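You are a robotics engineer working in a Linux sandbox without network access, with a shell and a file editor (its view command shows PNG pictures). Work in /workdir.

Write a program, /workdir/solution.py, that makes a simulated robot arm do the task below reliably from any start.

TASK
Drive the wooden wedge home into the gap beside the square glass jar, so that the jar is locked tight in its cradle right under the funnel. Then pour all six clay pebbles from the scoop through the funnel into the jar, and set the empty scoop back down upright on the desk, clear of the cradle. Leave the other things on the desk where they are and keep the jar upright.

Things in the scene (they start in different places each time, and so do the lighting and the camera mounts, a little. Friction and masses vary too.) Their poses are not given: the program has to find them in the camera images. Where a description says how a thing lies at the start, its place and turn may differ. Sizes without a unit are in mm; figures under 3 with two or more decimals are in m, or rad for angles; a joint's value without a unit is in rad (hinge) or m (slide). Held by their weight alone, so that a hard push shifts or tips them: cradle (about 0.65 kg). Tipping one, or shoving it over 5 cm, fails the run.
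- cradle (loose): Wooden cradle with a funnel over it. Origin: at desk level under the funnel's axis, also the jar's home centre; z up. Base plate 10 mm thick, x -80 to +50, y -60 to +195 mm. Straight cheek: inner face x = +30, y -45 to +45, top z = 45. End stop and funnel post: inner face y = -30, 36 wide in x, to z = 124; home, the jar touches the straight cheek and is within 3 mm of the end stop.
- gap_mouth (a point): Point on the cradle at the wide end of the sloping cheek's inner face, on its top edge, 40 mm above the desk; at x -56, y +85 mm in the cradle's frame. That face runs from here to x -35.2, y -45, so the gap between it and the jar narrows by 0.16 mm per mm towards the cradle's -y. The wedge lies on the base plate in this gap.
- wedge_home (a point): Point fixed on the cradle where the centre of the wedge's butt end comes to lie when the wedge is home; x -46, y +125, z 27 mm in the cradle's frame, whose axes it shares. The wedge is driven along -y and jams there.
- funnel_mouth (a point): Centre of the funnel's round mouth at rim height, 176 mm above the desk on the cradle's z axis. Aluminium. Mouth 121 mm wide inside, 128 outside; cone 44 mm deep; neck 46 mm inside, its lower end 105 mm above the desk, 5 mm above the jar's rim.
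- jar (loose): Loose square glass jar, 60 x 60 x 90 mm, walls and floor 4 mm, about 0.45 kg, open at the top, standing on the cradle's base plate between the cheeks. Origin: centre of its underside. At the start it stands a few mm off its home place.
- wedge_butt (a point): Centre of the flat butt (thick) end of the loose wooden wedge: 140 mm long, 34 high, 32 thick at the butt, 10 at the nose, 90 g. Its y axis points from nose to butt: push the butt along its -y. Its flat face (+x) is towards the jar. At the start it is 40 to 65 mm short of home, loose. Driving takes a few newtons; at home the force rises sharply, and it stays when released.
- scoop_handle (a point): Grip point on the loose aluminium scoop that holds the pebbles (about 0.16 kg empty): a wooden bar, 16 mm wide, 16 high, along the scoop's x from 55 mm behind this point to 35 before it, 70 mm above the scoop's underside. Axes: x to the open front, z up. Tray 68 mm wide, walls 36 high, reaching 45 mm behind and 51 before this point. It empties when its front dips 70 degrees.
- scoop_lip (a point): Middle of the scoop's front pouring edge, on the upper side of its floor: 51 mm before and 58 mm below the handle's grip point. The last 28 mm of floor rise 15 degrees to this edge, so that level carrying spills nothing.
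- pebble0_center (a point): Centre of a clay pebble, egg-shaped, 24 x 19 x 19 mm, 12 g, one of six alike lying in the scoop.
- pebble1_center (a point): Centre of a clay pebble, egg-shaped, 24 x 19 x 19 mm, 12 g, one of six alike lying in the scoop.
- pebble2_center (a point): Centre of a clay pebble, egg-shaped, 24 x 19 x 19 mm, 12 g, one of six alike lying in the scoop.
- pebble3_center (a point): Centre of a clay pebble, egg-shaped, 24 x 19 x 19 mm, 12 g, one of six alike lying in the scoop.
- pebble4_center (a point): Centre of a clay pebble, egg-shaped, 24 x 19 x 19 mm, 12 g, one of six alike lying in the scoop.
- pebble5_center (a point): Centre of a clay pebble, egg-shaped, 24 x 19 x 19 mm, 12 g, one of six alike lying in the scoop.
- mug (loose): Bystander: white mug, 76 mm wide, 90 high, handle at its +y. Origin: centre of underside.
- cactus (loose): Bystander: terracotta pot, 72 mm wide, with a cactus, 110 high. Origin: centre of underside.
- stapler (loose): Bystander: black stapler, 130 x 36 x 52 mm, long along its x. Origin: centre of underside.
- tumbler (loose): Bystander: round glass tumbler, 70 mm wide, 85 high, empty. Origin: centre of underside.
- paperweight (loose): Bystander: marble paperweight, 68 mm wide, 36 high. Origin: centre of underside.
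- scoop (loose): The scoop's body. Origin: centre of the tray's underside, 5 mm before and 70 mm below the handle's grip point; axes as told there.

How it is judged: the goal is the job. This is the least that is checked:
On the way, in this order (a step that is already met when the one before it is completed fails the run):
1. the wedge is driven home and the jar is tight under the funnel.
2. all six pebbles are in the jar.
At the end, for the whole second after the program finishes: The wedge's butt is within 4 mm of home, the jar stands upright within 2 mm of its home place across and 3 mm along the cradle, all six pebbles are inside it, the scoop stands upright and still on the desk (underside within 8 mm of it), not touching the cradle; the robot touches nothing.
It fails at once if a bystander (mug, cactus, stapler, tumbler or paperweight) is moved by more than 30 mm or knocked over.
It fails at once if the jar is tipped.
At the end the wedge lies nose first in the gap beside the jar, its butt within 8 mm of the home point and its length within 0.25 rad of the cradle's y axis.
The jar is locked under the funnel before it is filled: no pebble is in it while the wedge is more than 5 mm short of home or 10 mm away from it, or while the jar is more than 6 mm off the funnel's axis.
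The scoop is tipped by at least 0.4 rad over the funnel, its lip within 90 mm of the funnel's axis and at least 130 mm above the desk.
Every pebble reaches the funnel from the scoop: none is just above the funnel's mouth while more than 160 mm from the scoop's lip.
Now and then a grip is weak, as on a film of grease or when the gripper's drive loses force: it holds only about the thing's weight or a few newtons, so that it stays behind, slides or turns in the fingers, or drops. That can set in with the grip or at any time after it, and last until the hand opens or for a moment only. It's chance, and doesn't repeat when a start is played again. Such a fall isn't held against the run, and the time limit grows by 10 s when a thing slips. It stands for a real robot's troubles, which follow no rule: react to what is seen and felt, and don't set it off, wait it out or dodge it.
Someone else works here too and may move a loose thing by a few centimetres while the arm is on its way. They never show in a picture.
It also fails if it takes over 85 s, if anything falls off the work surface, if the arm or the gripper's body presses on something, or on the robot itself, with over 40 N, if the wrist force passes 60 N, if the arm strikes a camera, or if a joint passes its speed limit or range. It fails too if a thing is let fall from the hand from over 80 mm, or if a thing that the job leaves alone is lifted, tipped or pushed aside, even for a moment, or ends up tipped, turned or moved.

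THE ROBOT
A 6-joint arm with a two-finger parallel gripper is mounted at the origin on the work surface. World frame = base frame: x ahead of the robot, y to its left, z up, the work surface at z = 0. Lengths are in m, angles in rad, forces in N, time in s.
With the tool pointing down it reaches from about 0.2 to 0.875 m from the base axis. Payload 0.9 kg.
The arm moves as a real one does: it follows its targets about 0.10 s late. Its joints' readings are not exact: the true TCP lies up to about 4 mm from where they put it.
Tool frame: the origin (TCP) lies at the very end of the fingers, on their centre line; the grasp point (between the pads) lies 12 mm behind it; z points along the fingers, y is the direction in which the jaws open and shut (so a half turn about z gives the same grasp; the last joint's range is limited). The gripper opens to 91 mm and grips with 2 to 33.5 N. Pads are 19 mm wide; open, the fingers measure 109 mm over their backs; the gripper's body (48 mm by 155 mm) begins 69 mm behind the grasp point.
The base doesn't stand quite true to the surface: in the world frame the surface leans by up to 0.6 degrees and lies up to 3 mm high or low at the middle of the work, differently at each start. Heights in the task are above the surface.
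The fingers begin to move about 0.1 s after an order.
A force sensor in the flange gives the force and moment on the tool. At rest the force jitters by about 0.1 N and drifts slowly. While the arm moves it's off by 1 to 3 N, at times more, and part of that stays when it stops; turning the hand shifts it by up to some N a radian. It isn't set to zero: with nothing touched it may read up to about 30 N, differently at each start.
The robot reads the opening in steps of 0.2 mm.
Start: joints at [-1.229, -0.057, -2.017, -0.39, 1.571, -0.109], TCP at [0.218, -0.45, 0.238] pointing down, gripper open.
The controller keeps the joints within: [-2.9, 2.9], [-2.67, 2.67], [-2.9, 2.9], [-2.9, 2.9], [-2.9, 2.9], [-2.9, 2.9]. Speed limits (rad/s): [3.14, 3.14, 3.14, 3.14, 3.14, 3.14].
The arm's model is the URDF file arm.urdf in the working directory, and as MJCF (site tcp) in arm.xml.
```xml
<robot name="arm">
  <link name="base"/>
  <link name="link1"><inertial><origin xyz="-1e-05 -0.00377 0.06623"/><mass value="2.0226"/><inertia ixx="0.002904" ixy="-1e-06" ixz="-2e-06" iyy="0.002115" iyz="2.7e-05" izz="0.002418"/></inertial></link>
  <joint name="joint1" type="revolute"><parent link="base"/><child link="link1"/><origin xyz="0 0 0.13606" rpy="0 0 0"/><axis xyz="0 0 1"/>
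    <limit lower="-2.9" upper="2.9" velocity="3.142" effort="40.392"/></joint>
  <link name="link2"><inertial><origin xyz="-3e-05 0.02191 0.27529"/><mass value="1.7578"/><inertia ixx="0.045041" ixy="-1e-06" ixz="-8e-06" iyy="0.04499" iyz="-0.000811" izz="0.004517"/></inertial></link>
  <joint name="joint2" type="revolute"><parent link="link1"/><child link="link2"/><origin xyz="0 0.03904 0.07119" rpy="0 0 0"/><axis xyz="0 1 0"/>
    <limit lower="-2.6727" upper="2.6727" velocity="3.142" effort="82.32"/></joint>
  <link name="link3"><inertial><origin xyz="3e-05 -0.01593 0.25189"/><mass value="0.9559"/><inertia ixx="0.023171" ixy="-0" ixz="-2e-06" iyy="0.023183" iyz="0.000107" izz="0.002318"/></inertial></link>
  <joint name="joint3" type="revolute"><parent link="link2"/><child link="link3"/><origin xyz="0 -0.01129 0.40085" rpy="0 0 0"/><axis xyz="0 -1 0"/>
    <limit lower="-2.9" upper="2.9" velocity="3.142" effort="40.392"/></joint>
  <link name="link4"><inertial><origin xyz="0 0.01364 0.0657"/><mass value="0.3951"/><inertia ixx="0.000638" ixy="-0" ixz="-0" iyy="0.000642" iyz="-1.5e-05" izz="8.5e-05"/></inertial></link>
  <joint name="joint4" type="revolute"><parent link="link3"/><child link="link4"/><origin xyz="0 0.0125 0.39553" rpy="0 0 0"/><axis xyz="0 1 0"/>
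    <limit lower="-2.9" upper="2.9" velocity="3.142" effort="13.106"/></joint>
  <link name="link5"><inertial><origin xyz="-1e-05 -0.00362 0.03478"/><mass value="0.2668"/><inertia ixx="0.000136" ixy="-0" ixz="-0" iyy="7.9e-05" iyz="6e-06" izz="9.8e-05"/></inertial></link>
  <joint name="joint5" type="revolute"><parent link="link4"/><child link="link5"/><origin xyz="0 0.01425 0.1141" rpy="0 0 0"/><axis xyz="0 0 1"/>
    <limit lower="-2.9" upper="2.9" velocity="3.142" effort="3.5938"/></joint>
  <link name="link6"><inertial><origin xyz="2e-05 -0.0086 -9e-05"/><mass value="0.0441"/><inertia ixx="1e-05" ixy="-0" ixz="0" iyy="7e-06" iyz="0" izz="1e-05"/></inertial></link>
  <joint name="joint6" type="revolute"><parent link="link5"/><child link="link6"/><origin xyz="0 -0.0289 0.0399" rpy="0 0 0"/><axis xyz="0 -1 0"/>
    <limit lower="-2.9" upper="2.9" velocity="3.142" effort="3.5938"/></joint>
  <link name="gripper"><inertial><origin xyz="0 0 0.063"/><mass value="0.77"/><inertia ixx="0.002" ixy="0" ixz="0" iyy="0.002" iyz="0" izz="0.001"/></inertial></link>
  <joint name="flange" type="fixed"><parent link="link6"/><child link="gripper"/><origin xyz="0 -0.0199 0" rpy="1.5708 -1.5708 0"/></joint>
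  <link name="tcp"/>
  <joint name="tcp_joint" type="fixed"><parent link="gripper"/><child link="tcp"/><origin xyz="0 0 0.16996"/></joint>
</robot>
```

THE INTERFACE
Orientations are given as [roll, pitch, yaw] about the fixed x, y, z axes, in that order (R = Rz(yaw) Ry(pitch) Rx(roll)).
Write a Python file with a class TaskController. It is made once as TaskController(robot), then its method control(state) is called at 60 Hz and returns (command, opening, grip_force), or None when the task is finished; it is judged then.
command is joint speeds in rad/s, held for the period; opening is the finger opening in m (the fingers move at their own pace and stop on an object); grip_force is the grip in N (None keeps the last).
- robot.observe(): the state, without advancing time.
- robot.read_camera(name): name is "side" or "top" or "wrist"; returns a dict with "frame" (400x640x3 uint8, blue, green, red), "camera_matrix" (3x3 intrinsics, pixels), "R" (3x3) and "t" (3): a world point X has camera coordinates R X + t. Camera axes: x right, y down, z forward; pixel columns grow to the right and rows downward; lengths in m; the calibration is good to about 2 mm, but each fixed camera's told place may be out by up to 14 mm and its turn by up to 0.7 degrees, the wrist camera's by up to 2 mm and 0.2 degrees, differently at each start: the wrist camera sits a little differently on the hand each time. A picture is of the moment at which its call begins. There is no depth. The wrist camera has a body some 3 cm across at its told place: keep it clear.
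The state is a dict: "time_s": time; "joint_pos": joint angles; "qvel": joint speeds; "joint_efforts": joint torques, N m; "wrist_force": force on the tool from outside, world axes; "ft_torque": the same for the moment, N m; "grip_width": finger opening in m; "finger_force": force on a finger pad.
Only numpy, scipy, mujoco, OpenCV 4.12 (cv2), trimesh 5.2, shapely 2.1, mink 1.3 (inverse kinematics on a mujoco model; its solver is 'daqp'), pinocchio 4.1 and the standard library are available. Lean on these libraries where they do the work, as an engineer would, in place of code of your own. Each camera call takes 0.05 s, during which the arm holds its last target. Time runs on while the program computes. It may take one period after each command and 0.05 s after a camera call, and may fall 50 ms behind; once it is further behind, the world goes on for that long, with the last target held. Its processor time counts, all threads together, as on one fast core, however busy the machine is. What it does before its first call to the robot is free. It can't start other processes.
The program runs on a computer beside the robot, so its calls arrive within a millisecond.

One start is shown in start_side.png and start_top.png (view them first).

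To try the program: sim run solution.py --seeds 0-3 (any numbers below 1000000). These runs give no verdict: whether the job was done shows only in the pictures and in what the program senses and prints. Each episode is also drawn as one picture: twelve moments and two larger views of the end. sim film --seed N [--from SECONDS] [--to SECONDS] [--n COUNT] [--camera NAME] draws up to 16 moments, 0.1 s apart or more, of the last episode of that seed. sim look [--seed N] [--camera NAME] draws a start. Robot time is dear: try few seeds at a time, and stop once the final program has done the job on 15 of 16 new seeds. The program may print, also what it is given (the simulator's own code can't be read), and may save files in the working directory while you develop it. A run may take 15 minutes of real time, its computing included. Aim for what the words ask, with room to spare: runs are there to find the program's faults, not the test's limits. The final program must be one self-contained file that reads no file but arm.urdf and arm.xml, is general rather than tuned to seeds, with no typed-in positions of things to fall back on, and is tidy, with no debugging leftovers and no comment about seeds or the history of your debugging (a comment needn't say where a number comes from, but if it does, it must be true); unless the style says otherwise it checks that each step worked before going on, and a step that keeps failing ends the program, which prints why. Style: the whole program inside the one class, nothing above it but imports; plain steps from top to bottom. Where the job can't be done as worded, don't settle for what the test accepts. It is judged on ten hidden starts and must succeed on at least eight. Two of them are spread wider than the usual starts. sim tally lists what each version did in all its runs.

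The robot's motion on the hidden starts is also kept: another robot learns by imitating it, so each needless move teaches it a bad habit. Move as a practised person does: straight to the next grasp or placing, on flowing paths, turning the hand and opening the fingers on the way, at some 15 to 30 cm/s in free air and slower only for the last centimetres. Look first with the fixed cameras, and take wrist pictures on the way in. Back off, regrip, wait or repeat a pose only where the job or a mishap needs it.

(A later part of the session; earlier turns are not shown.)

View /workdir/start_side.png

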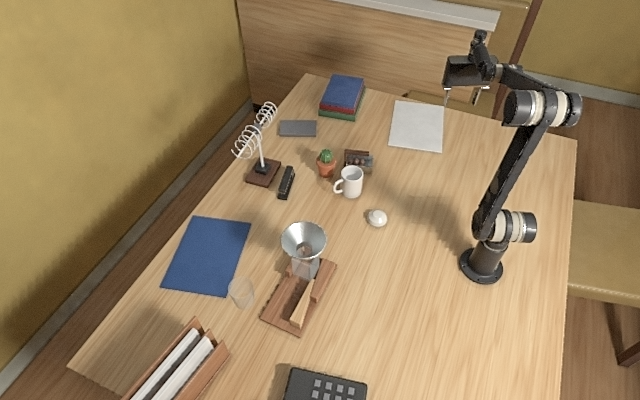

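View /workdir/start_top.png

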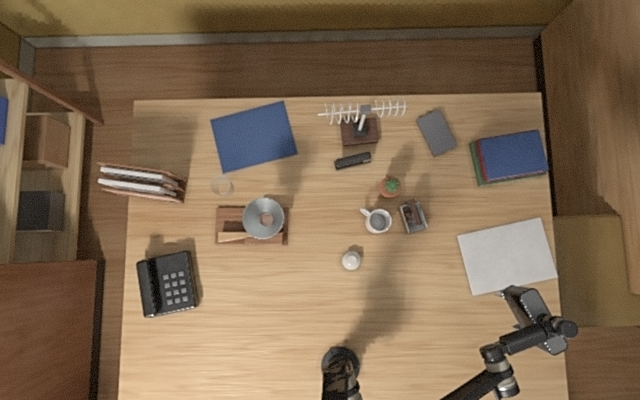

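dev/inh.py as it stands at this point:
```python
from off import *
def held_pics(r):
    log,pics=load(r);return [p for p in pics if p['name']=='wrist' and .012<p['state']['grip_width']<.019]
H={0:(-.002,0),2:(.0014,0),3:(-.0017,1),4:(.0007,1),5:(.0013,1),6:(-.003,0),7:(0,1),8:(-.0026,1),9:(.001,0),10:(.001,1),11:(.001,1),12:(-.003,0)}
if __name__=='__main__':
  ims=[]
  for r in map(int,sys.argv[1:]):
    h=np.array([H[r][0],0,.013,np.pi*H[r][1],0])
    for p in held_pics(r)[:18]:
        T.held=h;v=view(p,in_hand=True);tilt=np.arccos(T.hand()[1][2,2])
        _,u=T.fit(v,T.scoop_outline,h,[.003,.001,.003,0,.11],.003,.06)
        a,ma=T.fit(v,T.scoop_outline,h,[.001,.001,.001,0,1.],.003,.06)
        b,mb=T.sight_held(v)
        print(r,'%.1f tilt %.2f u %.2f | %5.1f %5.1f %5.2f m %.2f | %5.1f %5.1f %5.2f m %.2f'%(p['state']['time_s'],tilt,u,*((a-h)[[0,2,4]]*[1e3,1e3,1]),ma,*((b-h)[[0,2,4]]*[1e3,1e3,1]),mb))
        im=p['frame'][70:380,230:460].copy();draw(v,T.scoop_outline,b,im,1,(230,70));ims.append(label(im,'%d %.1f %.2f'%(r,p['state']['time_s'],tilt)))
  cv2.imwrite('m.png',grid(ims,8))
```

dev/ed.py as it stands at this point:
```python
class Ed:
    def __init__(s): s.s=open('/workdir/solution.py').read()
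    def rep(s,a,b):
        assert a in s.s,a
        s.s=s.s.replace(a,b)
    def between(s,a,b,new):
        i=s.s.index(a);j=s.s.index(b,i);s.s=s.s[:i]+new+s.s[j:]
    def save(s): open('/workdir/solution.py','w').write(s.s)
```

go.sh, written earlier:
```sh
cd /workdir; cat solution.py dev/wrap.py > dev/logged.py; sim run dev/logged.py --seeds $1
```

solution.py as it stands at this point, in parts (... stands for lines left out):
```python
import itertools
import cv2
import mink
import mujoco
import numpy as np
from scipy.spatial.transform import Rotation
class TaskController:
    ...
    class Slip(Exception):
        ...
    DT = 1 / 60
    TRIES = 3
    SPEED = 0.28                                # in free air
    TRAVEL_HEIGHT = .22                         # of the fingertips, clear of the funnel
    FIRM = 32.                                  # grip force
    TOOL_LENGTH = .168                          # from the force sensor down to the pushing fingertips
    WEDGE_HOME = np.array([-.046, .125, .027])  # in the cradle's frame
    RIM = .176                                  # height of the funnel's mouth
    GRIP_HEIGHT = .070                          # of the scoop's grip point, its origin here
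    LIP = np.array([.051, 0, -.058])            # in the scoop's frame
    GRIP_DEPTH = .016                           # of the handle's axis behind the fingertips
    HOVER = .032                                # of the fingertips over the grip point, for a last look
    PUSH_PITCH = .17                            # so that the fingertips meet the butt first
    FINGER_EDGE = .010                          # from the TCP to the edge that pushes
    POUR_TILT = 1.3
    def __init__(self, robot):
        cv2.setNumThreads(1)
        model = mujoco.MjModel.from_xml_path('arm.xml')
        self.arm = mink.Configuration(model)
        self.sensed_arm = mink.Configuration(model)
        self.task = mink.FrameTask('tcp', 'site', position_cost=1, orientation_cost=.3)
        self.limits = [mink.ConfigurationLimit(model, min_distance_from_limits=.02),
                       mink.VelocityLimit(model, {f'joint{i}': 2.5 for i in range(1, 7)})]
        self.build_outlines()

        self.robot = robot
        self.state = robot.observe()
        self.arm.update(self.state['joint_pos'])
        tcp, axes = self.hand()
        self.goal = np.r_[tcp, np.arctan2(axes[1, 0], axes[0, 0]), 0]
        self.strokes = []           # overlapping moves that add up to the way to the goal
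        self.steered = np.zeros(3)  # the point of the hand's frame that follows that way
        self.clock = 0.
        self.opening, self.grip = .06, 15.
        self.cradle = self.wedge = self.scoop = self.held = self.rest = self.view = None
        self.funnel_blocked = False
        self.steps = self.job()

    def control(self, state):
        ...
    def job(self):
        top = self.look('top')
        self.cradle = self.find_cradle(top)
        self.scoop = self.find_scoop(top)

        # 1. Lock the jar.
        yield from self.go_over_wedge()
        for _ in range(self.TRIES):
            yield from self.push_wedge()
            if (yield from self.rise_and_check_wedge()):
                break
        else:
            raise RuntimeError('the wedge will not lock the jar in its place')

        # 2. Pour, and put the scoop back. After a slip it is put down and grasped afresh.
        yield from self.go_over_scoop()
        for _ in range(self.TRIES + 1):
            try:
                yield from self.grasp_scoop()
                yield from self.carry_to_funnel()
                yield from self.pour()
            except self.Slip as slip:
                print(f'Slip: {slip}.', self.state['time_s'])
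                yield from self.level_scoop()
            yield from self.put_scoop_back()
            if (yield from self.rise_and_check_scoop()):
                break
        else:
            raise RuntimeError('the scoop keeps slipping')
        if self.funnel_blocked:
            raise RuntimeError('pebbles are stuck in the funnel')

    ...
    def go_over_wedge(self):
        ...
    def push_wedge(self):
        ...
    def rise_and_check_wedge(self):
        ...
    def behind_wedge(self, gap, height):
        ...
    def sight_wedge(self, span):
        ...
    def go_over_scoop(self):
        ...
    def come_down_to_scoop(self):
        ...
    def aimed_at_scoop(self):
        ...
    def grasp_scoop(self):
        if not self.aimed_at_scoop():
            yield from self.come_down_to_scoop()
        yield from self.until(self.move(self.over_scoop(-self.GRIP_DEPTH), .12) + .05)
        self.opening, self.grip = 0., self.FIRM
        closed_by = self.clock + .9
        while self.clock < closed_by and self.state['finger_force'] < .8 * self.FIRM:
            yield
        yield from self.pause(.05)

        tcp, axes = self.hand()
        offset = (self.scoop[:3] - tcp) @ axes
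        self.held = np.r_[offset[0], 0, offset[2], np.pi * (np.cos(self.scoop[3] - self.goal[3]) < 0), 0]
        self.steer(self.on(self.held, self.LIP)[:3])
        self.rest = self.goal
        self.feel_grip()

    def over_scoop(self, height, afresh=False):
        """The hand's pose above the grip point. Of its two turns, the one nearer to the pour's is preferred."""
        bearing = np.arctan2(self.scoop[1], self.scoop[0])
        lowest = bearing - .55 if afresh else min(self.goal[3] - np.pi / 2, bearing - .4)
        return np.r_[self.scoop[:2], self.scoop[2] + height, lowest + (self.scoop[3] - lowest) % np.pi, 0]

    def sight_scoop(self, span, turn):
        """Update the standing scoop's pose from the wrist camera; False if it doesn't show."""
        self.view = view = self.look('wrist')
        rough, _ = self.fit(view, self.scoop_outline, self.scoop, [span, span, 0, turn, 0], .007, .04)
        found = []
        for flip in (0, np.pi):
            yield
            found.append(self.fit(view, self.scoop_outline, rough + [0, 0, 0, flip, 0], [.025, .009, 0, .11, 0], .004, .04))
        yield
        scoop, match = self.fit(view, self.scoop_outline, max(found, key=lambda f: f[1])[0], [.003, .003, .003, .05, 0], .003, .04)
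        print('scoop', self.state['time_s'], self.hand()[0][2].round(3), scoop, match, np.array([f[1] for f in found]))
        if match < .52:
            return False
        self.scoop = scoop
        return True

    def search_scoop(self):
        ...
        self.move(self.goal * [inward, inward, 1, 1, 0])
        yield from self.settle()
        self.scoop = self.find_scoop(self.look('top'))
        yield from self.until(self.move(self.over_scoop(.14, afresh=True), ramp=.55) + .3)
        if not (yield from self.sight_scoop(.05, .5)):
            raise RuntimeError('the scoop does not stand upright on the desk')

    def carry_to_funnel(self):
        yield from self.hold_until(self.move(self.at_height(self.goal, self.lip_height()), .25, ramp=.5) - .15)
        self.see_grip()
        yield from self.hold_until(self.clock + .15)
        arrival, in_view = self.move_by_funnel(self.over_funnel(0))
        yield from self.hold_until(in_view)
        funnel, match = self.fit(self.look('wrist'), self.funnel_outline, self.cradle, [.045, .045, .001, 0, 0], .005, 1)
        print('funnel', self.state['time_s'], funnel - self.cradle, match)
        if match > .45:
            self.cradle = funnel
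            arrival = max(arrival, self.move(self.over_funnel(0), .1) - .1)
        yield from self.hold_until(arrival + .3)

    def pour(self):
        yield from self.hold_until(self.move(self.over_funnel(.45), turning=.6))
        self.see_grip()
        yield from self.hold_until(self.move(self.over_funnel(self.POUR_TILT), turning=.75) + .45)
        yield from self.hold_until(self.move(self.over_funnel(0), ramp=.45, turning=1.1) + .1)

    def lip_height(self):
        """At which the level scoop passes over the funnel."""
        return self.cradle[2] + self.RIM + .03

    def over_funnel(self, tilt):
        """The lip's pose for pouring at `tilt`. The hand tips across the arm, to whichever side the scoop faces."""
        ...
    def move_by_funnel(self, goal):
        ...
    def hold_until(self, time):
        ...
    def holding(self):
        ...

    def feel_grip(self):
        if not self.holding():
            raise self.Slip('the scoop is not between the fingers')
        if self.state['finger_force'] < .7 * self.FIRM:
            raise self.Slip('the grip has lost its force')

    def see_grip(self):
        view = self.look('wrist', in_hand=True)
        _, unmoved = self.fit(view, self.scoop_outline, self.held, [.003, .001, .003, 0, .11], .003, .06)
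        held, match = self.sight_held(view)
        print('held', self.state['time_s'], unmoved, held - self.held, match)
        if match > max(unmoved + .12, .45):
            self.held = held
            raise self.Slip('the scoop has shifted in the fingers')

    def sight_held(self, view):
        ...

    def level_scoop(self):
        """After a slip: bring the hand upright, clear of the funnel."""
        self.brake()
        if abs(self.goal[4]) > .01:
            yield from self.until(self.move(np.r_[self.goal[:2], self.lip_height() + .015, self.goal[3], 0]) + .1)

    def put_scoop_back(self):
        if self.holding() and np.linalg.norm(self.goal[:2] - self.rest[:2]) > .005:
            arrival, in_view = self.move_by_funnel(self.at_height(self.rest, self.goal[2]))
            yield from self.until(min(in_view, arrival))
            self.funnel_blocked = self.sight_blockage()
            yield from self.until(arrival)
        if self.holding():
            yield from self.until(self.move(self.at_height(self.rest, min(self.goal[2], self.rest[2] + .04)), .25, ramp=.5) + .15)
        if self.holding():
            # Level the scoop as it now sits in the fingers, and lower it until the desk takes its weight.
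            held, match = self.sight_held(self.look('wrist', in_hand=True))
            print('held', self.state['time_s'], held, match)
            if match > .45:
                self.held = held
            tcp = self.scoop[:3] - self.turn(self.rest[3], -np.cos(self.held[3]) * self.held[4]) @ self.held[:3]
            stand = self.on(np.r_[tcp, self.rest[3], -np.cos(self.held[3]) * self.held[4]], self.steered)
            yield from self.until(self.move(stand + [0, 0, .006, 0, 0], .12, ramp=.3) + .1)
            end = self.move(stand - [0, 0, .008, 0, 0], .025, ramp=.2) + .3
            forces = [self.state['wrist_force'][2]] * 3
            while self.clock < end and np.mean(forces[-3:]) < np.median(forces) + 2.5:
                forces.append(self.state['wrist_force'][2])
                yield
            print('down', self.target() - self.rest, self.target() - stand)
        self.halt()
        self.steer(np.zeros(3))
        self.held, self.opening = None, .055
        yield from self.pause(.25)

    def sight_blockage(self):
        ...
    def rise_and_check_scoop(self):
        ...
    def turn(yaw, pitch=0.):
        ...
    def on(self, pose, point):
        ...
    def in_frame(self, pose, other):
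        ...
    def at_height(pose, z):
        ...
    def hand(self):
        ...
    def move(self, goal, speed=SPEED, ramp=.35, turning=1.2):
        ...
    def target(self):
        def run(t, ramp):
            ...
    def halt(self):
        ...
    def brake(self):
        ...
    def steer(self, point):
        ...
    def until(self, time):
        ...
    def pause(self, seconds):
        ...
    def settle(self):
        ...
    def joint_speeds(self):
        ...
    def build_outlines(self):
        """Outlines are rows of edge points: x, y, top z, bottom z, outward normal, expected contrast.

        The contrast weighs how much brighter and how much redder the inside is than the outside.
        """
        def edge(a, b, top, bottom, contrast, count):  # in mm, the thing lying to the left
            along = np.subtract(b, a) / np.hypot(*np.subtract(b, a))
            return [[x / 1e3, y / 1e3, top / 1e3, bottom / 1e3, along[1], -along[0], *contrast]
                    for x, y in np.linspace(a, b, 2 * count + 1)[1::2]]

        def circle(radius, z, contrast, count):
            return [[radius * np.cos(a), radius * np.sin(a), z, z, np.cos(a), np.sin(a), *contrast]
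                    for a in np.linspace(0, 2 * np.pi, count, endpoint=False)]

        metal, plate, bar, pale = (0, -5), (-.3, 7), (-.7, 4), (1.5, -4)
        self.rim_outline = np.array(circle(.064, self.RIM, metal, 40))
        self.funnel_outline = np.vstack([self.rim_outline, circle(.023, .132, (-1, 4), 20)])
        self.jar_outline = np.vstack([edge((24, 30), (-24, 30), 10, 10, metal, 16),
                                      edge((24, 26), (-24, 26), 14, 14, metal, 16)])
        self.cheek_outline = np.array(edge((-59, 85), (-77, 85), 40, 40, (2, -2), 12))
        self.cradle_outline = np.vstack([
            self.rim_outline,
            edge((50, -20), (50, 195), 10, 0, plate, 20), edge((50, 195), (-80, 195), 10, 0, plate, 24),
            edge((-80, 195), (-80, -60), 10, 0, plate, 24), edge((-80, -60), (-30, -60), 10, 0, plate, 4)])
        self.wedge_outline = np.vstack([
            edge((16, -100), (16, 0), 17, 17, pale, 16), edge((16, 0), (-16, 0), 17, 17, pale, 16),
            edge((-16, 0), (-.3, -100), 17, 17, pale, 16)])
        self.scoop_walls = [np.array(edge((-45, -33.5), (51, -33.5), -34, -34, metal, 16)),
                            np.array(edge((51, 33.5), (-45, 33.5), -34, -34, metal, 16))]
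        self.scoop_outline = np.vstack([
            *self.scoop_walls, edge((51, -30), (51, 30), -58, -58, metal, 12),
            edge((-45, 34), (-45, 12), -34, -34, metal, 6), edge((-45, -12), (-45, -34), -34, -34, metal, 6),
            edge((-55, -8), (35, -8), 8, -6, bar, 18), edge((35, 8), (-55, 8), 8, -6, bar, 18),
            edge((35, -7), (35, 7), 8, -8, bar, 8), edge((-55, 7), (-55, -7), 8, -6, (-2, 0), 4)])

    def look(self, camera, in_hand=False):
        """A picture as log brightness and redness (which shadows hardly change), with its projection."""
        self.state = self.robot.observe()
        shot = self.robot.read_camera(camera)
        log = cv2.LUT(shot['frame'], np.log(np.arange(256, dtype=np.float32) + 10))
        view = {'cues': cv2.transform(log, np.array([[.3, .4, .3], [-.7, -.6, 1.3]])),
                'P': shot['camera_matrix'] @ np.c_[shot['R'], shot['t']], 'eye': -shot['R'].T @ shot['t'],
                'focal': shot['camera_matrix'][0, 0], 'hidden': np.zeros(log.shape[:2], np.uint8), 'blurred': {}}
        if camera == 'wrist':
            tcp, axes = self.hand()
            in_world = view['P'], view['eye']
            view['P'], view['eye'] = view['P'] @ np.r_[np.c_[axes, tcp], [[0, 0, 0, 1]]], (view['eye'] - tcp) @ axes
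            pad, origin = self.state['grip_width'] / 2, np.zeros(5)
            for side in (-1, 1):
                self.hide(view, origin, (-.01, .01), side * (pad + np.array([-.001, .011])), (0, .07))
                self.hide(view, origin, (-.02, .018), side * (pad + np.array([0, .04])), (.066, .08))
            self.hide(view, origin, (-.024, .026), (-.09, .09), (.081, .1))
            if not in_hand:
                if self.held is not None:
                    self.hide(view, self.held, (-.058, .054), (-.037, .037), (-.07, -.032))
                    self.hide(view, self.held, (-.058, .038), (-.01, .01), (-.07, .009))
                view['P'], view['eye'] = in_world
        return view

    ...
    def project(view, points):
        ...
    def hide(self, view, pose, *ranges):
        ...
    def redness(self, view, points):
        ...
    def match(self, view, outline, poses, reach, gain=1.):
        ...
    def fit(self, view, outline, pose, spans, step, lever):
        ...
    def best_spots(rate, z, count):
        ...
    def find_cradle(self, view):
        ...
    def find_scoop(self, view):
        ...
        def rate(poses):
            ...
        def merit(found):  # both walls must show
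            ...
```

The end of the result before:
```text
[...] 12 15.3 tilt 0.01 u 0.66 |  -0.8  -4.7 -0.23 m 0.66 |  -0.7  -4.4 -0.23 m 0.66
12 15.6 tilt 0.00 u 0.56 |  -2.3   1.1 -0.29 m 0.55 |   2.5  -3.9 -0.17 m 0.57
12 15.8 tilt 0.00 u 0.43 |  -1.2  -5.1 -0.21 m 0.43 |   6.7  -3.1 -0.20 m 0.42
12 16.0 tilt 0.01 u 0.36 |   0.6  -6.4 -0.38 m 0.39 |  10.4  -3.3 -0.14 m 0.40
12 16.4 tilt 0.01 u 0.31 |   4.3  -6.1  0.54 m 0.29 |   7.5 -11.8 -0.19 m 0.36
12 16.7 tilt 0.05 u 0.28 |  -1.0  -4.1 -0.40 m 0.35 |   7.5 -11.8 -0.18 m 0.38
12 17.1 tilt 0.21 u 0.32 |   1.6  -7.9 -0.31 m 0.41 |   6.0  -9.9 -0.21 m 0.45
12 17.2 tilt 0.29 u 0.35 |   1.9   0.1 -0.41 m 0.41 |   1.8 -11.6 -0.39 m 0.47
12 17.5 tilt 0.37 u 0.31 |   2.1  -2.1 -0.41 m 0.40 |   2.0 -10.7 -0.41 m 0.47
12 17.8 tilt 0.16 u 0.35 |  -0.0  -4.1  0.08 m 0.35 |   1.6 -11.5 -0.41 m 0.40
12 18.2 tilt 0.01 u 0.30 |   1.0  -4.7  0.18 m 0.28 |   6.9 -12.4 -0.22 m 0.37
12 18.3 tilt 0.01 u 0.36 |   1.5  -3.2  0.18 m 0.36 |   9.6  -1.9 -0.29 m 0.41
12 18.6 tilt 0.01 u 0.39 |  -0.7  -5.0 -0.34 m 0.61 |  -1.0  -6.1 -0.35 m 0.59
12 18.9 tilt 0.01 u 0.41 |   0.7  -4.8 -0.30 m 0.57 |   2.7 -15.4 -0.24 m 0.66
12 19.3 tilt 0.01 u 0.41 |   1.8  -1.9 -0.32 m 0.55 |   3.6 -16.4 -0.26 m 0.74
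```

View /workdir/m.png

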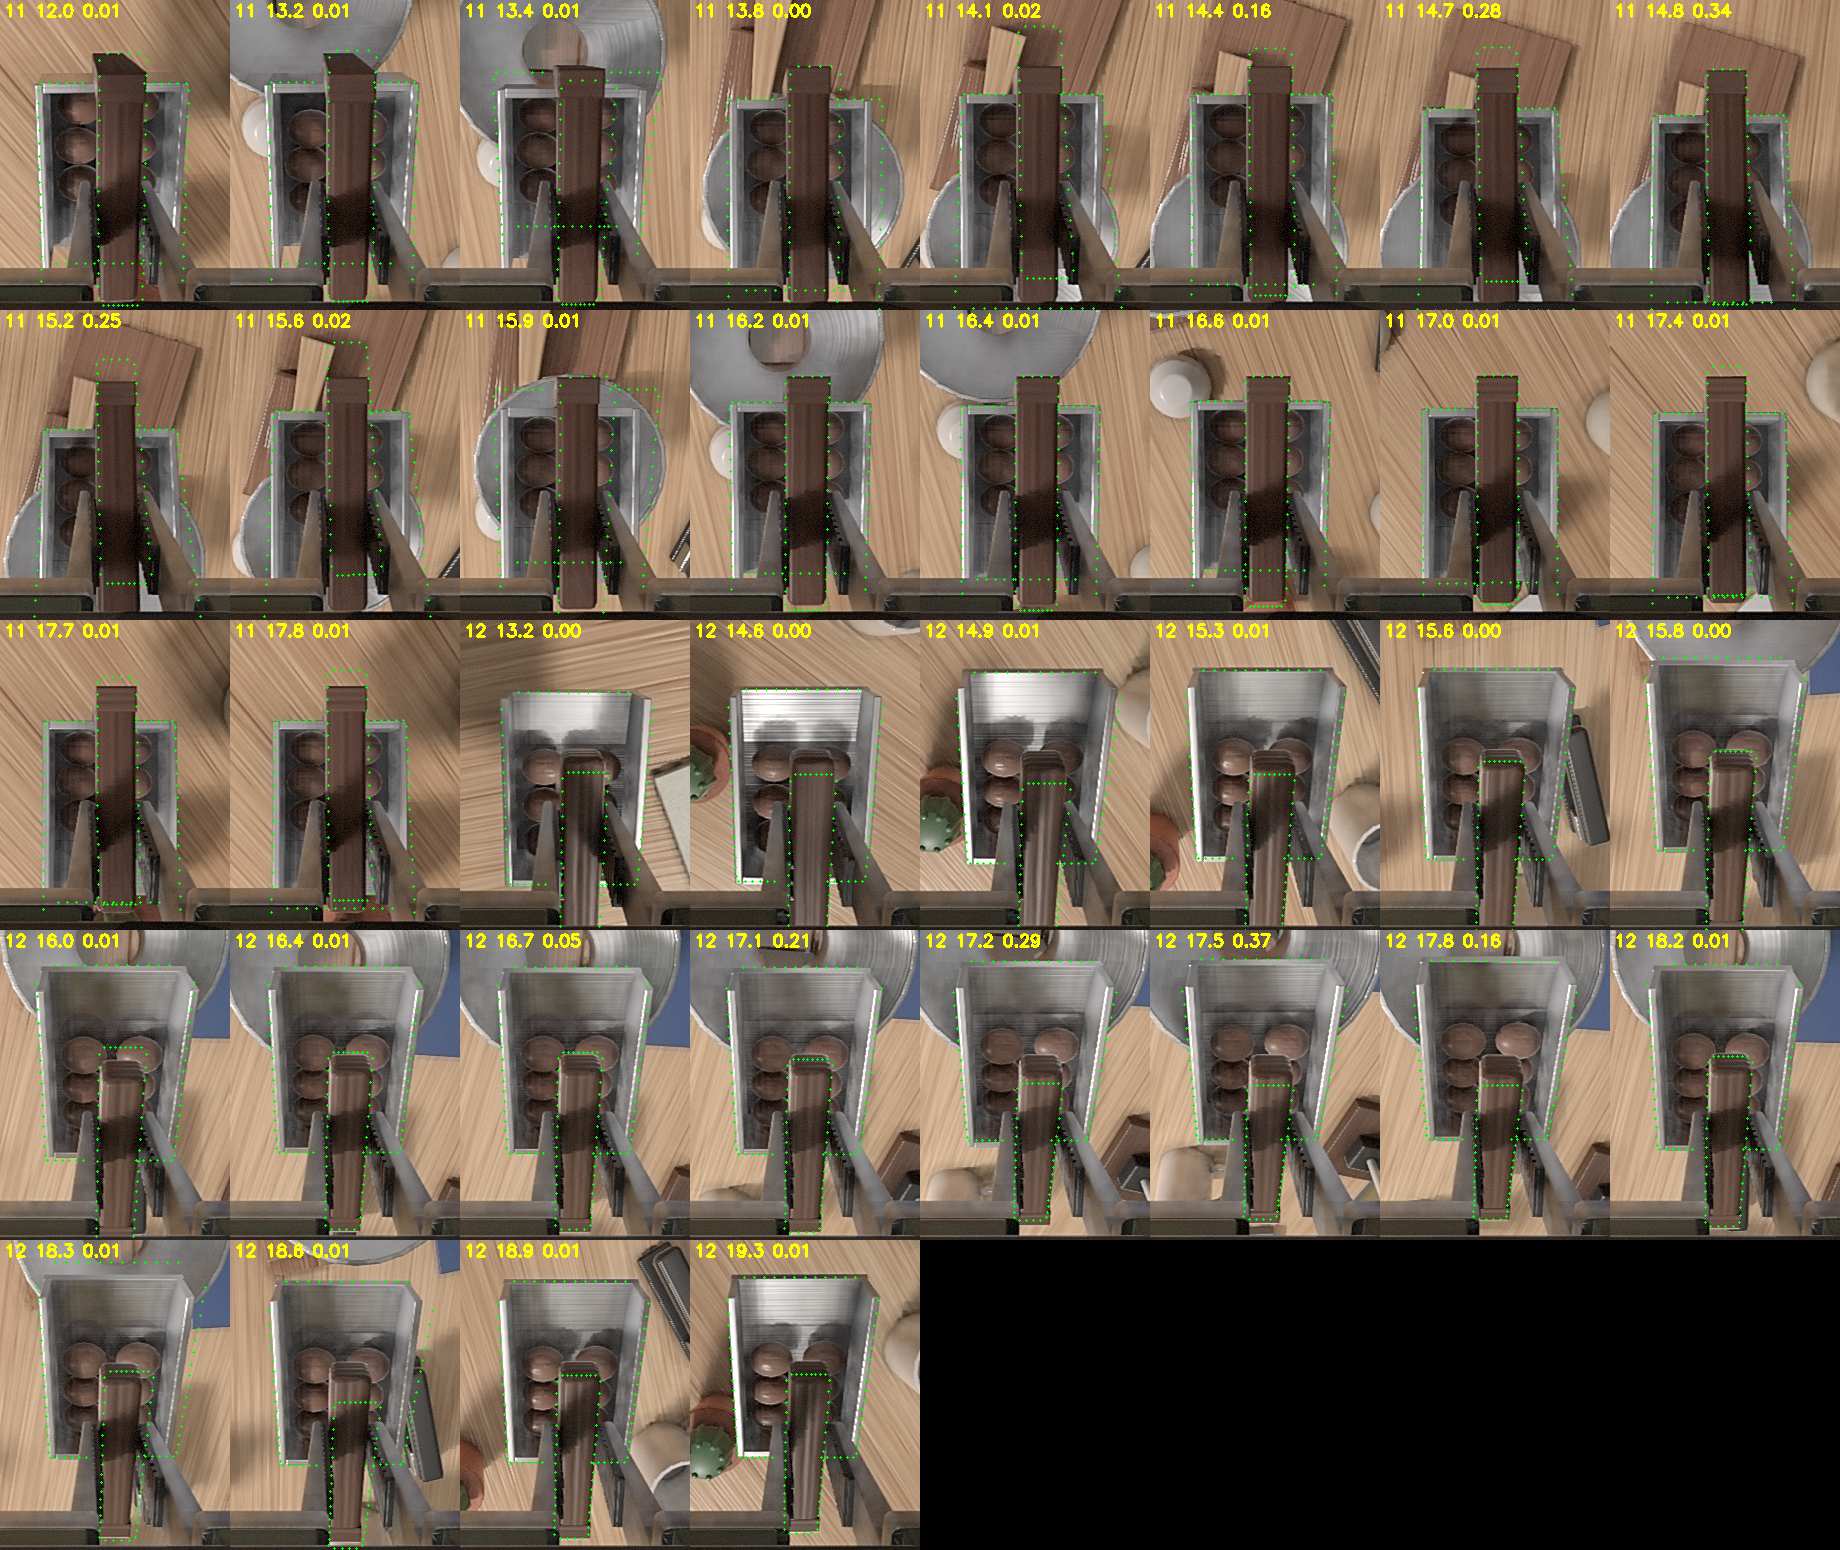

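```bash
cd /workdir/dev; cat > inh2.py <<'E'
from inh import *
def edge(a,b,top,bottom,contrast,count):
    along=np.subtract(b,a)/np.hypot(*np.subtract(b,a))
    return [[x/1e3,y/1e3,top/1e3,bottom/1e3,along[1],-along[0],*contrast] for x,y in np.linspace(a,b,2*count+1)[1::2]]
def mk(o,i,w=34,t=3.5,nb=10,post=1):
    bar=(-.7,4)
    return np.vstack([edge((-45,-w),(51,-w),-34,-34,o,16),edge((51,w),(-45,w),-34,-34,o,16),edge((51,-30),(51,30),-58,-58,(0,-5),12),
      edge((-45,32),(-45,12),-34,-34,o,8),edge((-45,-12),(-45,-32),-34,-34,o,8),
      edge((51,-w+t),(-45,-w+t),-34,-34,i,10),edge((-45,w-t),(51,w-t),-34,-34,i,10),
      edge((-45+t,12),(-45+t,29),-34,-34,i,6),edge((-45+t,-29),(-45+t,-12),-34,-34,i,6),
      edge((51,-33),(51,-31.5),-34,-34,i,3),edge((51,31.5),(51,33),-34,-34,i,3),
      edge((-55,-8),(35,-8),7,-6,bar,nb),edge((35,8),(-55,8),7,-6,bar,nb),edge((35,-6),(35,6),8,-8,bar,6),edge((-55,7),(-55,-7),8,-6,(-2,0),4)])
D=[]
for r in H:
    h=np.array([H[r][0],0,.013,np.pi*H[r][1],0]);P=held_pics(r)
    for k,p in enumerate(P):
        T.held=h;v=view(p,in_hand=True);tilt=np.arccos(T.hand()[1][2,2]);t=p['state']['time_s']
        if tilt>.75 or (r==4 and t>30) or (r==3 and t>30):continue
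        if r in(9,10) or (r,k) in ((11,1),(12,1),(11,2)):continue
        D.append((r,t,tilt,h,v,r>=11 and k>0))
def far(v,h): return T.project(v,T.on(h,T.LIP if h[3]<1 else [-.045,0,-.034])[:3])[1]
for name,o in dict(old=T.scoop_outline,a=mk((1,-4),(2,0)),b=mk((0,-5),(2,0)),c=mk((1.5,-5),(3,0),t=3),d=mk((1,-5),(2,0),t=4)).items():
    R=[]
    for r,t,tilt,h,v,slip in D:
        b,m=T.fit(v,o,h,[.009,.001,.013,0,.8],.003,.06)
        R.append((slip,h[3]>1,abs(far(v,b)-far(v,h)),m,(b-h)[2]*1e3,b[4],r,t))
    R=np.array(R,float);print(name)
    for sl in (0,1):
        for bk in (0,1):
            X=R[(R[:,0]==sl)&(R[:,1]==bk)];print('  slip',sl,'back',bk,np.sort(X[:,2]).astype(int).tolist(),'m %.2f..%.2f'%(X[:,3].min(),np.median(X[:,3])),'z %.1f+-%.1f p %.2f+-%.2f'%(X[:,4].mean(),X[:,4].std(),X[:,5].mean(),X[:,5].std()))
E
python inh2.py
```

```text
old
  slip 0 back 0 [0, 0, 0, 0, 1, 1, 1, 1, 2, 2, 2, 2, 2, 2, 2, 4, 5, 5, 6, 7, 7, 11, 15, 31, 32, 33] m 0.41..0.65 z 0.9+-2.8 p -0.11+-0.09
  slip 0 back 1 [0, 0, 0, 0, 0, 0, 0, 0, 0, 0, 0, 0, 1, 1, 1, 1, 1, 1, 2, 2, 2, 3, 3, 4, 4, 4, 5, 6, 6, 13, 16, 17] m 0.41..0.61 z 2.2+-3.6 p -0.05+-0.10
  slip 1 back 0 [19, 21, 22, 30, 30, 32, 34, 34, 34, 34, 35, 36, 36, 38, 40, 42, 46, 56] m 0.36..0.47 z -10.0+-5.1 p -0.31+-0.10
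  slip 1 back 1 [8, 9, 9, 11, 11, 13, 15, 16, 16, 17, 17, 18, 18, 20, 21, 25, 32, 35] m 0.34..0.58 z -4.7+-5.6 p -0.35+-0.17
a
  slip 0 back 0 [0, 0, 0, 0, 1, 1, 1, 1, 2, 2, 2, 2, 2, 2, 2, 2, 2, 2, 3, 4, 4, 5, 6, 6, 7, 7] m 0.44..0.65 z -2.4+-1.1 p -0.07+-0.03
  slip 0 back 1 [0, 0, 0, 0, 1, 1, 1, 1, 1, 1, 1, 1, 1, 1, 2, 2, 2, 2, 2, 3, 3, 4, 4, 4, 4, 4, 6, 7, 7, 13, 16, 17] m 0.49..0.66 z 1.2+-3.2 p -0.06+-0.09
  slip 1 back 0 [19, 21, 22, 22, 30, 31, 34, 34, 34, 35, 35, 35, 36, 37, 37, 39, 41, 46] m 0.44..0.58 z -13.4+-4.6 p -0.30+-0.07
  slip 1 back 1 [9, 10, 12, 12, 13, 15, 16, 17, 17, 18, 18, 18, 19, 20, 22, 26, 33, 36] m 0.53..0.74 z -6.9+-3.4 p -0.29+-0.08
b
  slip 0 back 0 [0, 0, 0, 0, 0, 1, 1, 1, 1, 2, 2, 2, 2, 2, 2, 2, 2, 2, 4, 4, 5, 5, 6, 6, 7, 8] m 0.41..0.67 z -2.0+-1.4 p -0.07+-0.04
  slip 0 back 1 [0, 0, 0, 0, 0, 1, 1, 1, 1, 1, 1, 1, 2, 2, 2, 2, 2, 2, 3, 3, 4, 4, 4, 4, 5, 6, 6, 7, 7, 13, 16, 16] m 0.50..0.68 z 1.4+-3.9 p -0.07+-0.08
  slip 1 back 0 [19, 20, 21, 22, 30, 31, 34, 34, 34, 34, 35, 36, 36, 37, 38, 39, 41, 46] m 0.44..0.55 z -12.9+-5.0 p -0.30+-0.07
  slip 1 back 1 [9, 11, 12, 12, 13, 16, 16, 17, 17, 18, 18, 18, 19, 20, 22, 26, 33, 36] m 0.41..0.74 z -6.7+-3.3 p -0.29+-0.08
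c
  slip 0 back 0 [0, 0, 0, 1, 1, 1, 1, 1, 1, 1, 1, 2, 2, 2, 2, 2, 2, 2, 2, 4, 5, 6, 6, 6, 7, 7] m 0.53..0.67 z -3.2+-2.2 p -0.07+-0.04
  slip 0 back 1 [1, 1, 1, 1, 1, 1, 1, 1, 1, 1, 2, 2, 2, 2, 2, 2, 2, 2, 3, 4, 4, 4, 4, 5, 5, 5, 7, 7, 8, 14, 17, 17] m 0.52..0.69 z 0.8+-4.1 p -0.07+-0.09
  slip 1 back 0 [19, 21, 22, 23, 29, 29, 30, 30, 33, 34, 34, 34, 35, 37, 38, 39, 40, 41] m 0.50..0.62 z -14.8+-4.6 p -0.29+-0.07
  slip 1 back 1 [9, 11, 13, 13, 13, 16, 17, 18, 18, 18, 19, 19, 19, 21, 22, 27, 33, 37] m 0.55..0.78 z -8.0+-3.2 p -0.28+-0.11
d
  slip 0 back 0 [0, 0, 0, 0, 1, 1, 1, 1, 1, 1, 2, 2, 2, 2, 2, 2, 2, 2, 2, 4, 4, 5, 5, 6, 6, 7] m 0.45..0.64 z -2.1+-1.3 p -0.07+-0.03
  slip 0 back 1 [0, 0, 0, 0, 0, 0, 0, 0, 0, 0, 1, 1, 1, 1, 1, 1, 2, 2, 2, 3, 3, 3, 3, 3, 4, 4, 6, 6, 6, 12, 16, 17] m 0.48..0.67 z 2.2+-3.2 p -0.07+-0.09
  slip 1 back 0 [19, 21, 22, 23, 30, 31, 33, 33, 33, 34, 34, 34, 35, 36, 36, 36, 37, 38] m 0.44..0.60 z -12.2+-4.7 p -0.29+-0.06
  slip 1 back 1 [8, 10, 11, 12, 12, 15, 15, 16, 17, 17, 18, 18, 18, 20, 21, 26, 32, 36] m 0.52..0.75 z -6.0+-3.4 p -0.29+-0.09
```

```bash
cd /workdir/dev; cat >> inh2.py <<'E'
print([(int(x[6]),round(x[7],1),int(x[2])) for x in R if not x[0] and x[2]>8])
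E
python inh2.py | tail -1; python - <<'E'
from ed import *
e=Ed()
e.between("        self.scoop_walls =","    def look(",'''        self.scoop_walls = [np.array(edge((-45, -34), (51, -34), -34, -34, metal, 16)),
                            np.array(edge((51, 34), (-45, 34), -34, -34, metal, 16))]
        self.scoop_outline = np.vstack([
            *self.scoop_walls, edge((51, -30), (51, 30), -58, -58, metal, 12),
            edge((-45, 32), (-45, 12), -34, -34, metal, 7), edge((-45, -12), (-45, -32), -34, -34, metal, 7),
            edge((-55, -8), (35, -8), 7, -6, bar, 16), edge((35, 8), (-55, 8), 7, -6, bar, 16),
            edge((35, -6), (35, 6), 8, -8, bar, 8), edge((-55, 7), (-55, -7), 8, -6, (-2, 0), 4)])
        # From close by, the walls' shining tops show too, even against the funnel.
        self.close_outline = np.vstack([
            self.scoop_outline, edge((51, -30), (-45, -30), -34, -34, shine, 12),
            edge((-45, 30), (51, 30), -34, -34, shine, 12), edge((-41, 12), (-41, 29), -34, -34, shine, 7),
            edge((-41, -29), (-41, -12), -34, -34, shine, 7), edge((51, -33), (51, -31), -34, -34, shine, 3),
            edge((51, 31), (51, 33), -34, -34, shine, 3)])

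''')
e.rep("metal, plate, bar, pale = (0, -5), (-.3, 7), (-.7, 4), (1.5, -4)","metal, shine, plate, bar, pale = (.5, -5), (2, 0), (-.3, 7), (-.7, 4), (1.5, -4)")
e.rep("found.append(self.fit(view, self.scoop_outline,","found.append(self.fit(view, self.close_outline,")
e.rep("scoop, match = self.fit(view, self.scoop_outline, max(","scoop, match = self.fit(view, self.close_outline, max(")
e.between("        yield from self.pause(.05)\n","    def over_scoop",'''
        tcp, axes = self.hand()
        offset = (self.scoop[:3] - tcp) @ axes
        held = np.r_[offset[0], 0, offset[2], np.pi * (np.cos(self.scoop[3] - self.goal[3]) < 0), 0]
        self.held, match = self.fit(self.look('wrist', in_hand=True), self.close_outline, held, [.004, .001, .001, 0, 0], .002, 1)
        print('grasp', self.state['time_s'], held, self.held - held, match)
        self.steer(self.on(self.held, self.LIP)[:3])
        self.rest = self.goal

''')
e.between("    def carry_to_funnel(self):","        print('funnel'",'''    def carry_to_funnel(self):
        lifted = self.move(self.at_height(self.goal, self.lip_height()), .25, ramp=.55)
        yield from self.hold_until(self.clock + .5)
        self.see_grip(self.look('wrist', in_hand=True))
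        yield from self.hold_until(lifted)
        arrival, in_view = self.move_by_funnel(self.over_funnel(0))
        yield from self.hold_until(in_view)
        shot = self.shoot('wrist')
        funnel, match = self.fit(self.view_of(shot), self.funnel_outline, self.cradle, [.045, .045, .001, 0, 0], .005, 1)
''')
e.rep("""            arrival = max(arrival, self.move(self.over_funnel(0), .1) - .1)
""","""            arrival = max(arrival, self.move(self.over_funnel(0), .1) - .1)
        yield
        self.see_grip(self.view_of(shot, in_hand=True))
""")
e.between("    def pour(self):","    def lip_height",'''    def pour(self):
        # The pebbles start to roll at about 0.4 rad: make sure of the grip just before.
        yield from self.hold_until(self.move(self.over_funnel(.5), turning=.6))
        self.see_grip(self.look('wrist', in_hand=True))
        yield from self.hold_until(self.move(self.over_funnel(self.POUR_TILT), turning=.75) + .4)

''')
e.between("    def see_grip(self):","    def put_scoop_back",'''    def see_grip(self, view):
        """A turn or a slide in the fingers shows as a shift of the tray's end that is next to the camera."""
        held, match = self.sight_held(view)
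        end = self.LIP if np.cos(held[3]) > 0 else [-.045, 0, -.034]
        shift = np.linalg.norm(self.project(view, self.on(held, end)[:3]) - self.project(view, self.on(self.held, end)[:3]))
        print('held', self.state['time_s'], 'shift', shift, held - self.held, match)
        if match > .4 and (shift > 11 or held[2] < self.held[2] - .009):
            raise self.Slip('the scoop has shifted in the fingers')

    def sight_held(self, view, turn=.5):
        return self.fit(view, self.close_outline, self.held, [.009, .001, .016, 0, turn], .003, .06)

    def level_scoop(self):
        """Bring the hand upright, high enough for a scoop that has sagged in the fingers to clear the funnel."""
        if np.linalg.norm(self.goal[:2] - self.rest[:2]) > .02 and self.holding():
            level = np.r_[self.goal[:2], self.lip_height() + .02, self.goal[3], 0]
            yield from self.until(self.move(level, .15, ramp=.45, turning=1.1))

''')
e.rep("""                yield from self.level_scoop()
""","""                self.brake()
            yield from self.level_scoop()
""")
e.rep("self.sight_held(self.look('wrist', in_hand=True))\n            print","self.sight_held(self.look('wrist', in_hand=True), 1.)\n            print")
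e.between("    def look(","        log = cv2.LUT",'''    def look(self, camera, in_hand=False):
        return self.view_of(self.shoot(camera), in_hand)

    def shoot(self, camera):
        self.state = self.robot.observe()
        return dict(self.robot.read_camera(camera), hand=self.hand() if camera == 'wrist' else None)

    def view_of(self, shot, in_hand=False):
        """A picture as log brightness and redness (which shadows hardly change), with its projection
        from the world or from the hand's frame."""
''')
e.rep("        if camera == 'wrist':\n            tcp, axes = self.hand()\n","        if shot['hand']:\n            tcp, axes = shot['hand']\n")
e.save()
E
cd ..; sh dev/go.sh 8-13 | grep -vE "top |wedge "
```

```text
[(8, np.float64(16.1), 12), (8, np.float64(20.0), 16), (8, np.float64(21.3), 17)]
seed 8: ran (24.37 s, 0.1 s of it while the program computed)
  peaks (forces smoothed over 0.04 s; joint_speed as a share of its limit): {'wrist_N': 8.74, 'joint_speed': 0.49}
  printed:
    push 0.0021 0.2729 1.8739
    short 0.0005 jar 0.0001 0.848
    scoop 10.9 0.215 [ 0.5411 -0.0775  0.0702 -2.4164  0.    ] 0.7706 [0.7645 0.5516]
    scoop 11.7 0.123 [ 0.541  -0.0762  0.0683 -2.4047  0.    ] 0.7767 [0.7411 0.5224]
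    grasp 12.5833 [-0.0026  0.      0.0132  3.1416  0.    ] [-0.     -0.0004  0.0007  0.      0.    ] 0.6371
    held 13.1333 shift 0.4455 [ 0.0026 -0.      0.0011  0.     -0.0845] 0.6456
    funnel 14.6333 [-0.0012  0.0028 -0.004   0.      0.    ] 0.6768
    held 14.7 shift 1.9327 [ 0.0034  0.0006  0.0023  0.     -0.0913] 0.5693
    held 16.0667 shift 1.0337 [-0.0001 -0.0007 -0.0046  0.     -0.0149] 0.6482
    cone 0.6434 388 [-0.031  -0.0212  0.0008  0.0213]
    held 21.0833 [ 0.0001 -0.0002  0.0143  3.1416 -0.1541] 0.5874
    down [ 0.0069  0.0065 -0.0098  0.     -0.1541] [ 0.     0.    -0.004  0.     0.   ]
    scoop 23.0667 0.101 [ 0.5473 -0.0745  0.0679 -2.4105  0.    ] 0.6905 [0.6928 0.524 ]
    tray 141 [-0.002   0.005   0.0111  0.0145]
    saved run 18
seed 9: ran (6.62 s, 0.13 s of it while the program computed)
  peaks (forces smoothed over 0.04 s; joint_speed as a share of its limit): {'wrist_N': 1.65, 'joint_speed': 0.24}
  printed:
    saved run 15
seed 10: ran (21.52 s, 0.14 s of it while the program computed)
  peaks (forces smoothed over 0.04 s; joint_speed as a share of its limit): {'wrist_N': 5.91, 'joint_speed': 0.32}
  printed:
    push 0.0012 0.4921 2.229
    short 0.0015 jar 0.0009 0.8298
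    scoop 9.925 0.214 [ 0.5033 -0.2601  0.0701  2.651   0.    ] 0.6533 [0.6498 0.5212]
    scoop 10.725 0.123 [ 0.504  -0.2601  0.0711  2.6482  0.    ] 0.7142 [0.711  0.5262]
    grasp 11.5917 [-0.0023  0.      0.0131  3.1416  0.    ] [0.0004 0.0002 0.0018 0.     0.    ] 0.709
    held 12.1417 shift 0.38 [-0.0009 -0.0002 -0.001   0.      0.0247] 0.7121
    funnel 13.7917 [ 0.0003  0.0032 -0.      0.      0.    ] 0.9359
    held 13.8583 shift 3.1344 [ 0.0034  0.001  -0.0003  0.     -0.1086] 0.5476
    held 15.1917 shift 0.2692 [-0.0023 -0.0007 -0.0101  0.      0.0264] 0.6482
    Slip: the scoop has shifted in the fingers. 15.1917
    cone 0.8229 278 [-0.0137  0.0023  0.0193  0.0299]
    held 18.1083 [-0.0026  0.0001  0.0106  3.1416 -0.0463] 0.6435
    down [ 0.0045 -0.0025 -0.0049  0.     -0.0463] [ 0.     0.    -0.008  0.     0.   ]
    scoop 20.225 0.104 [ 0.5085 -0.2603  0.0711  2.6481  0.    ] 0.7155 [0.7206 0.5306]
    tray 147 [0.0105 0.0124 0.0161 0.0171]
    saved run 16
seed 11: ran (24.05 s, 0.13 s of it while the program computed)
  peaks (forces smoothed over 0.04 s; joint_speed as a share of its limit): {'wrist_N': 6.81, 'joint_speed': 0.46}
  printed:
    push -0.0012 0.4891 2.1172
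    short -0.0012 jar 0.0004 0.7792
    scoop 10.4167 0.214 [ 0.599  -0.1597  0.07    0.0832  0.    ] 0.6625 [0.4444 0.6606]
    scoop 11.2167 0.123 [ 0.5992 -0.1582  0.0664  0.0837  0.    ] 0.7357 [0.6896 0.4144]
    grasp 12.1167 [-0.0024  0.      0.013   0.      0.    ] [-0.     -0.0022  0.0019  0.      0.    ] 0.6362
    held 12.6667 shift 1.2349 [-0.0018  0.0007  0.0008  0.     -0.046 ] 0.6584
    funnel 14.55 [-0.0013  0.0018 -0.004   0.      0.    ] 0.8653
    held 14.6167 shift 3.5998 [-0.0038  0.0013 -0.0006  0.     -0.1083] 0.4903
    held 15.8167 shift 39.6331 [ 0.0007  0.0001  0.0021  0.     -0.4078] 0.3984
    cone 0.9485 407 [0.0323 0.0415 0.0541 0.069 ]
    held 20.7167 [-0.0038 -0.0009  0.0132  0.     -0.0933] 0.6849
    down [-0.0018  0.0008 -0.0083  0.      0.0933] [ 0.      0.     -0.0065  0.      0.    ]
    scoop 22.75 0.101 [ 0.6044 -0.161   0.069   0.0776  0.    ] 0.8279 [0.8341 0.5604]
    tray 171 [0.0382 0.0421 0.0468 0.0491]
    saved run 17
seed 12: ran (21.41 s, 0.12 s of it while the program computed)
  peaks (forces smoothed over 0.04 s; joint_speed as a share of its limit): {'wrist_N': 5.86, 'joint_speed': 0.44}
  printed:
    push 0.001 0.5667 2.2485
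    short 0.0005 jar -0.0019 0.8206
    scoop 9.0583 0.212 [ 0.5603 -0.0965  0.0717 -2.7587  0.    ] 0.7473 [0.7342 0.5823]
    scoop 9.8583 0.121 [ 0.5605 -0.0962  0.0719 -2.7621  0.    ] 0.7652 [0.7637 0.5154]
    grasp 10.725 [-0.0003  0.      0.0155  3.1416  0.    ] [ 0.0007 -0.001   0.002   0.      0.    ] 0.6078
    held 11.275 shift 0.0321 [ 0.0001  0.      0.0001  0.     -0.0028] 0.532
    funnel 12.425 [-0.0031  0.0021  0.0017  0.      0.    ] 0.8384
    held 12.4917 shift 0.931 [-0.0019 -0.0006 -0.0051  0.      0.0347] 0.4848
    held 13.6917 shift 0.0499 [-0.0021 -0.0003 -0.0059  0.      0.0442] 0.6577
    cone 0.5361 174 [0.018  0.0207 0.0555 0.0821]
    held 18.225 [-0.     -0.0001  0.0176  3.1416 -0.0483] 0.6634
    down [ 0.0027  0.0012 -0.0059  0.     -0.0483] [ 0.      0.     -0.0019  0.      0.    ]
    scoop 20.1083 0.103 [ 0.5636 -0.098   0.0721 -2.7643  0.    ] 0.7778 [0.7766 0.5252]
    tray 140 [0.0257 0.0309 0.0409 0.0452]
    saved run 19
seed 13: ran (22.65 s, 0.15 s of it while the program computed)
  peaks (forces smoothed over 0.04 s; joint_speed as a share of its limit): {'wrist_N': 6.89, 'joint_speed': 0.46}
  printed:
    push 0.0016 0.9717 2.858
    short 0.0002 jar 0.0004 0.7924
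    scoop 9.7833 0.213 [ 0.6454 -0.246   0.0713  0.8749  0.    ] 0.8097 [0.8031 0.4835]
    scoop 10.5833 0.122 [ 0.6453 -0.2465  0.0711  0.8801  0.    ] 0.7587 [0.7592 0.4468]
    grasp 11.4667 [-0.0021  0.      0.014   0.      0.    ] [-0.0003 -0.0013  0.0004  0.      0.    ] 0.6447
    held 12.0167 shift 3.4212 [-0.0032  0.0001 -0.0024  0.     -0.0922] 0.6513
    funnel 13.55 [-0.      0.0015  0.      0.      0.    ] 0.9174
    held 13.6167 shift 3.3937 [-0.0034  0.0002 -0.0021  0.     -0.0982] 0.4255
    held 14.8167 shift 0.5582 [-0.0034  0.     -0.0019  0.     -0.0687] 0.4239
    cone 0.9491 411 [-0.0224 -0.0139  0.0043  0.0114]
    held 19.3333 [-0.0031 -0.0014  0.0126  0.     -0.0643] 0.6726
    down [-0.0015  0.0004 -0.0062  0.      0.0643] [ 0.      0.     -0.0065  0.      0.    ]
    scoop 21.35 0.105 [ 0.649  -0.2449  0.0709  0.8917  0.    ] 0.7393 [0.743  0.5073]
    tray 170 [0.009  0.0226 0.0434 0.0508]
    saved run 20
6 run
```

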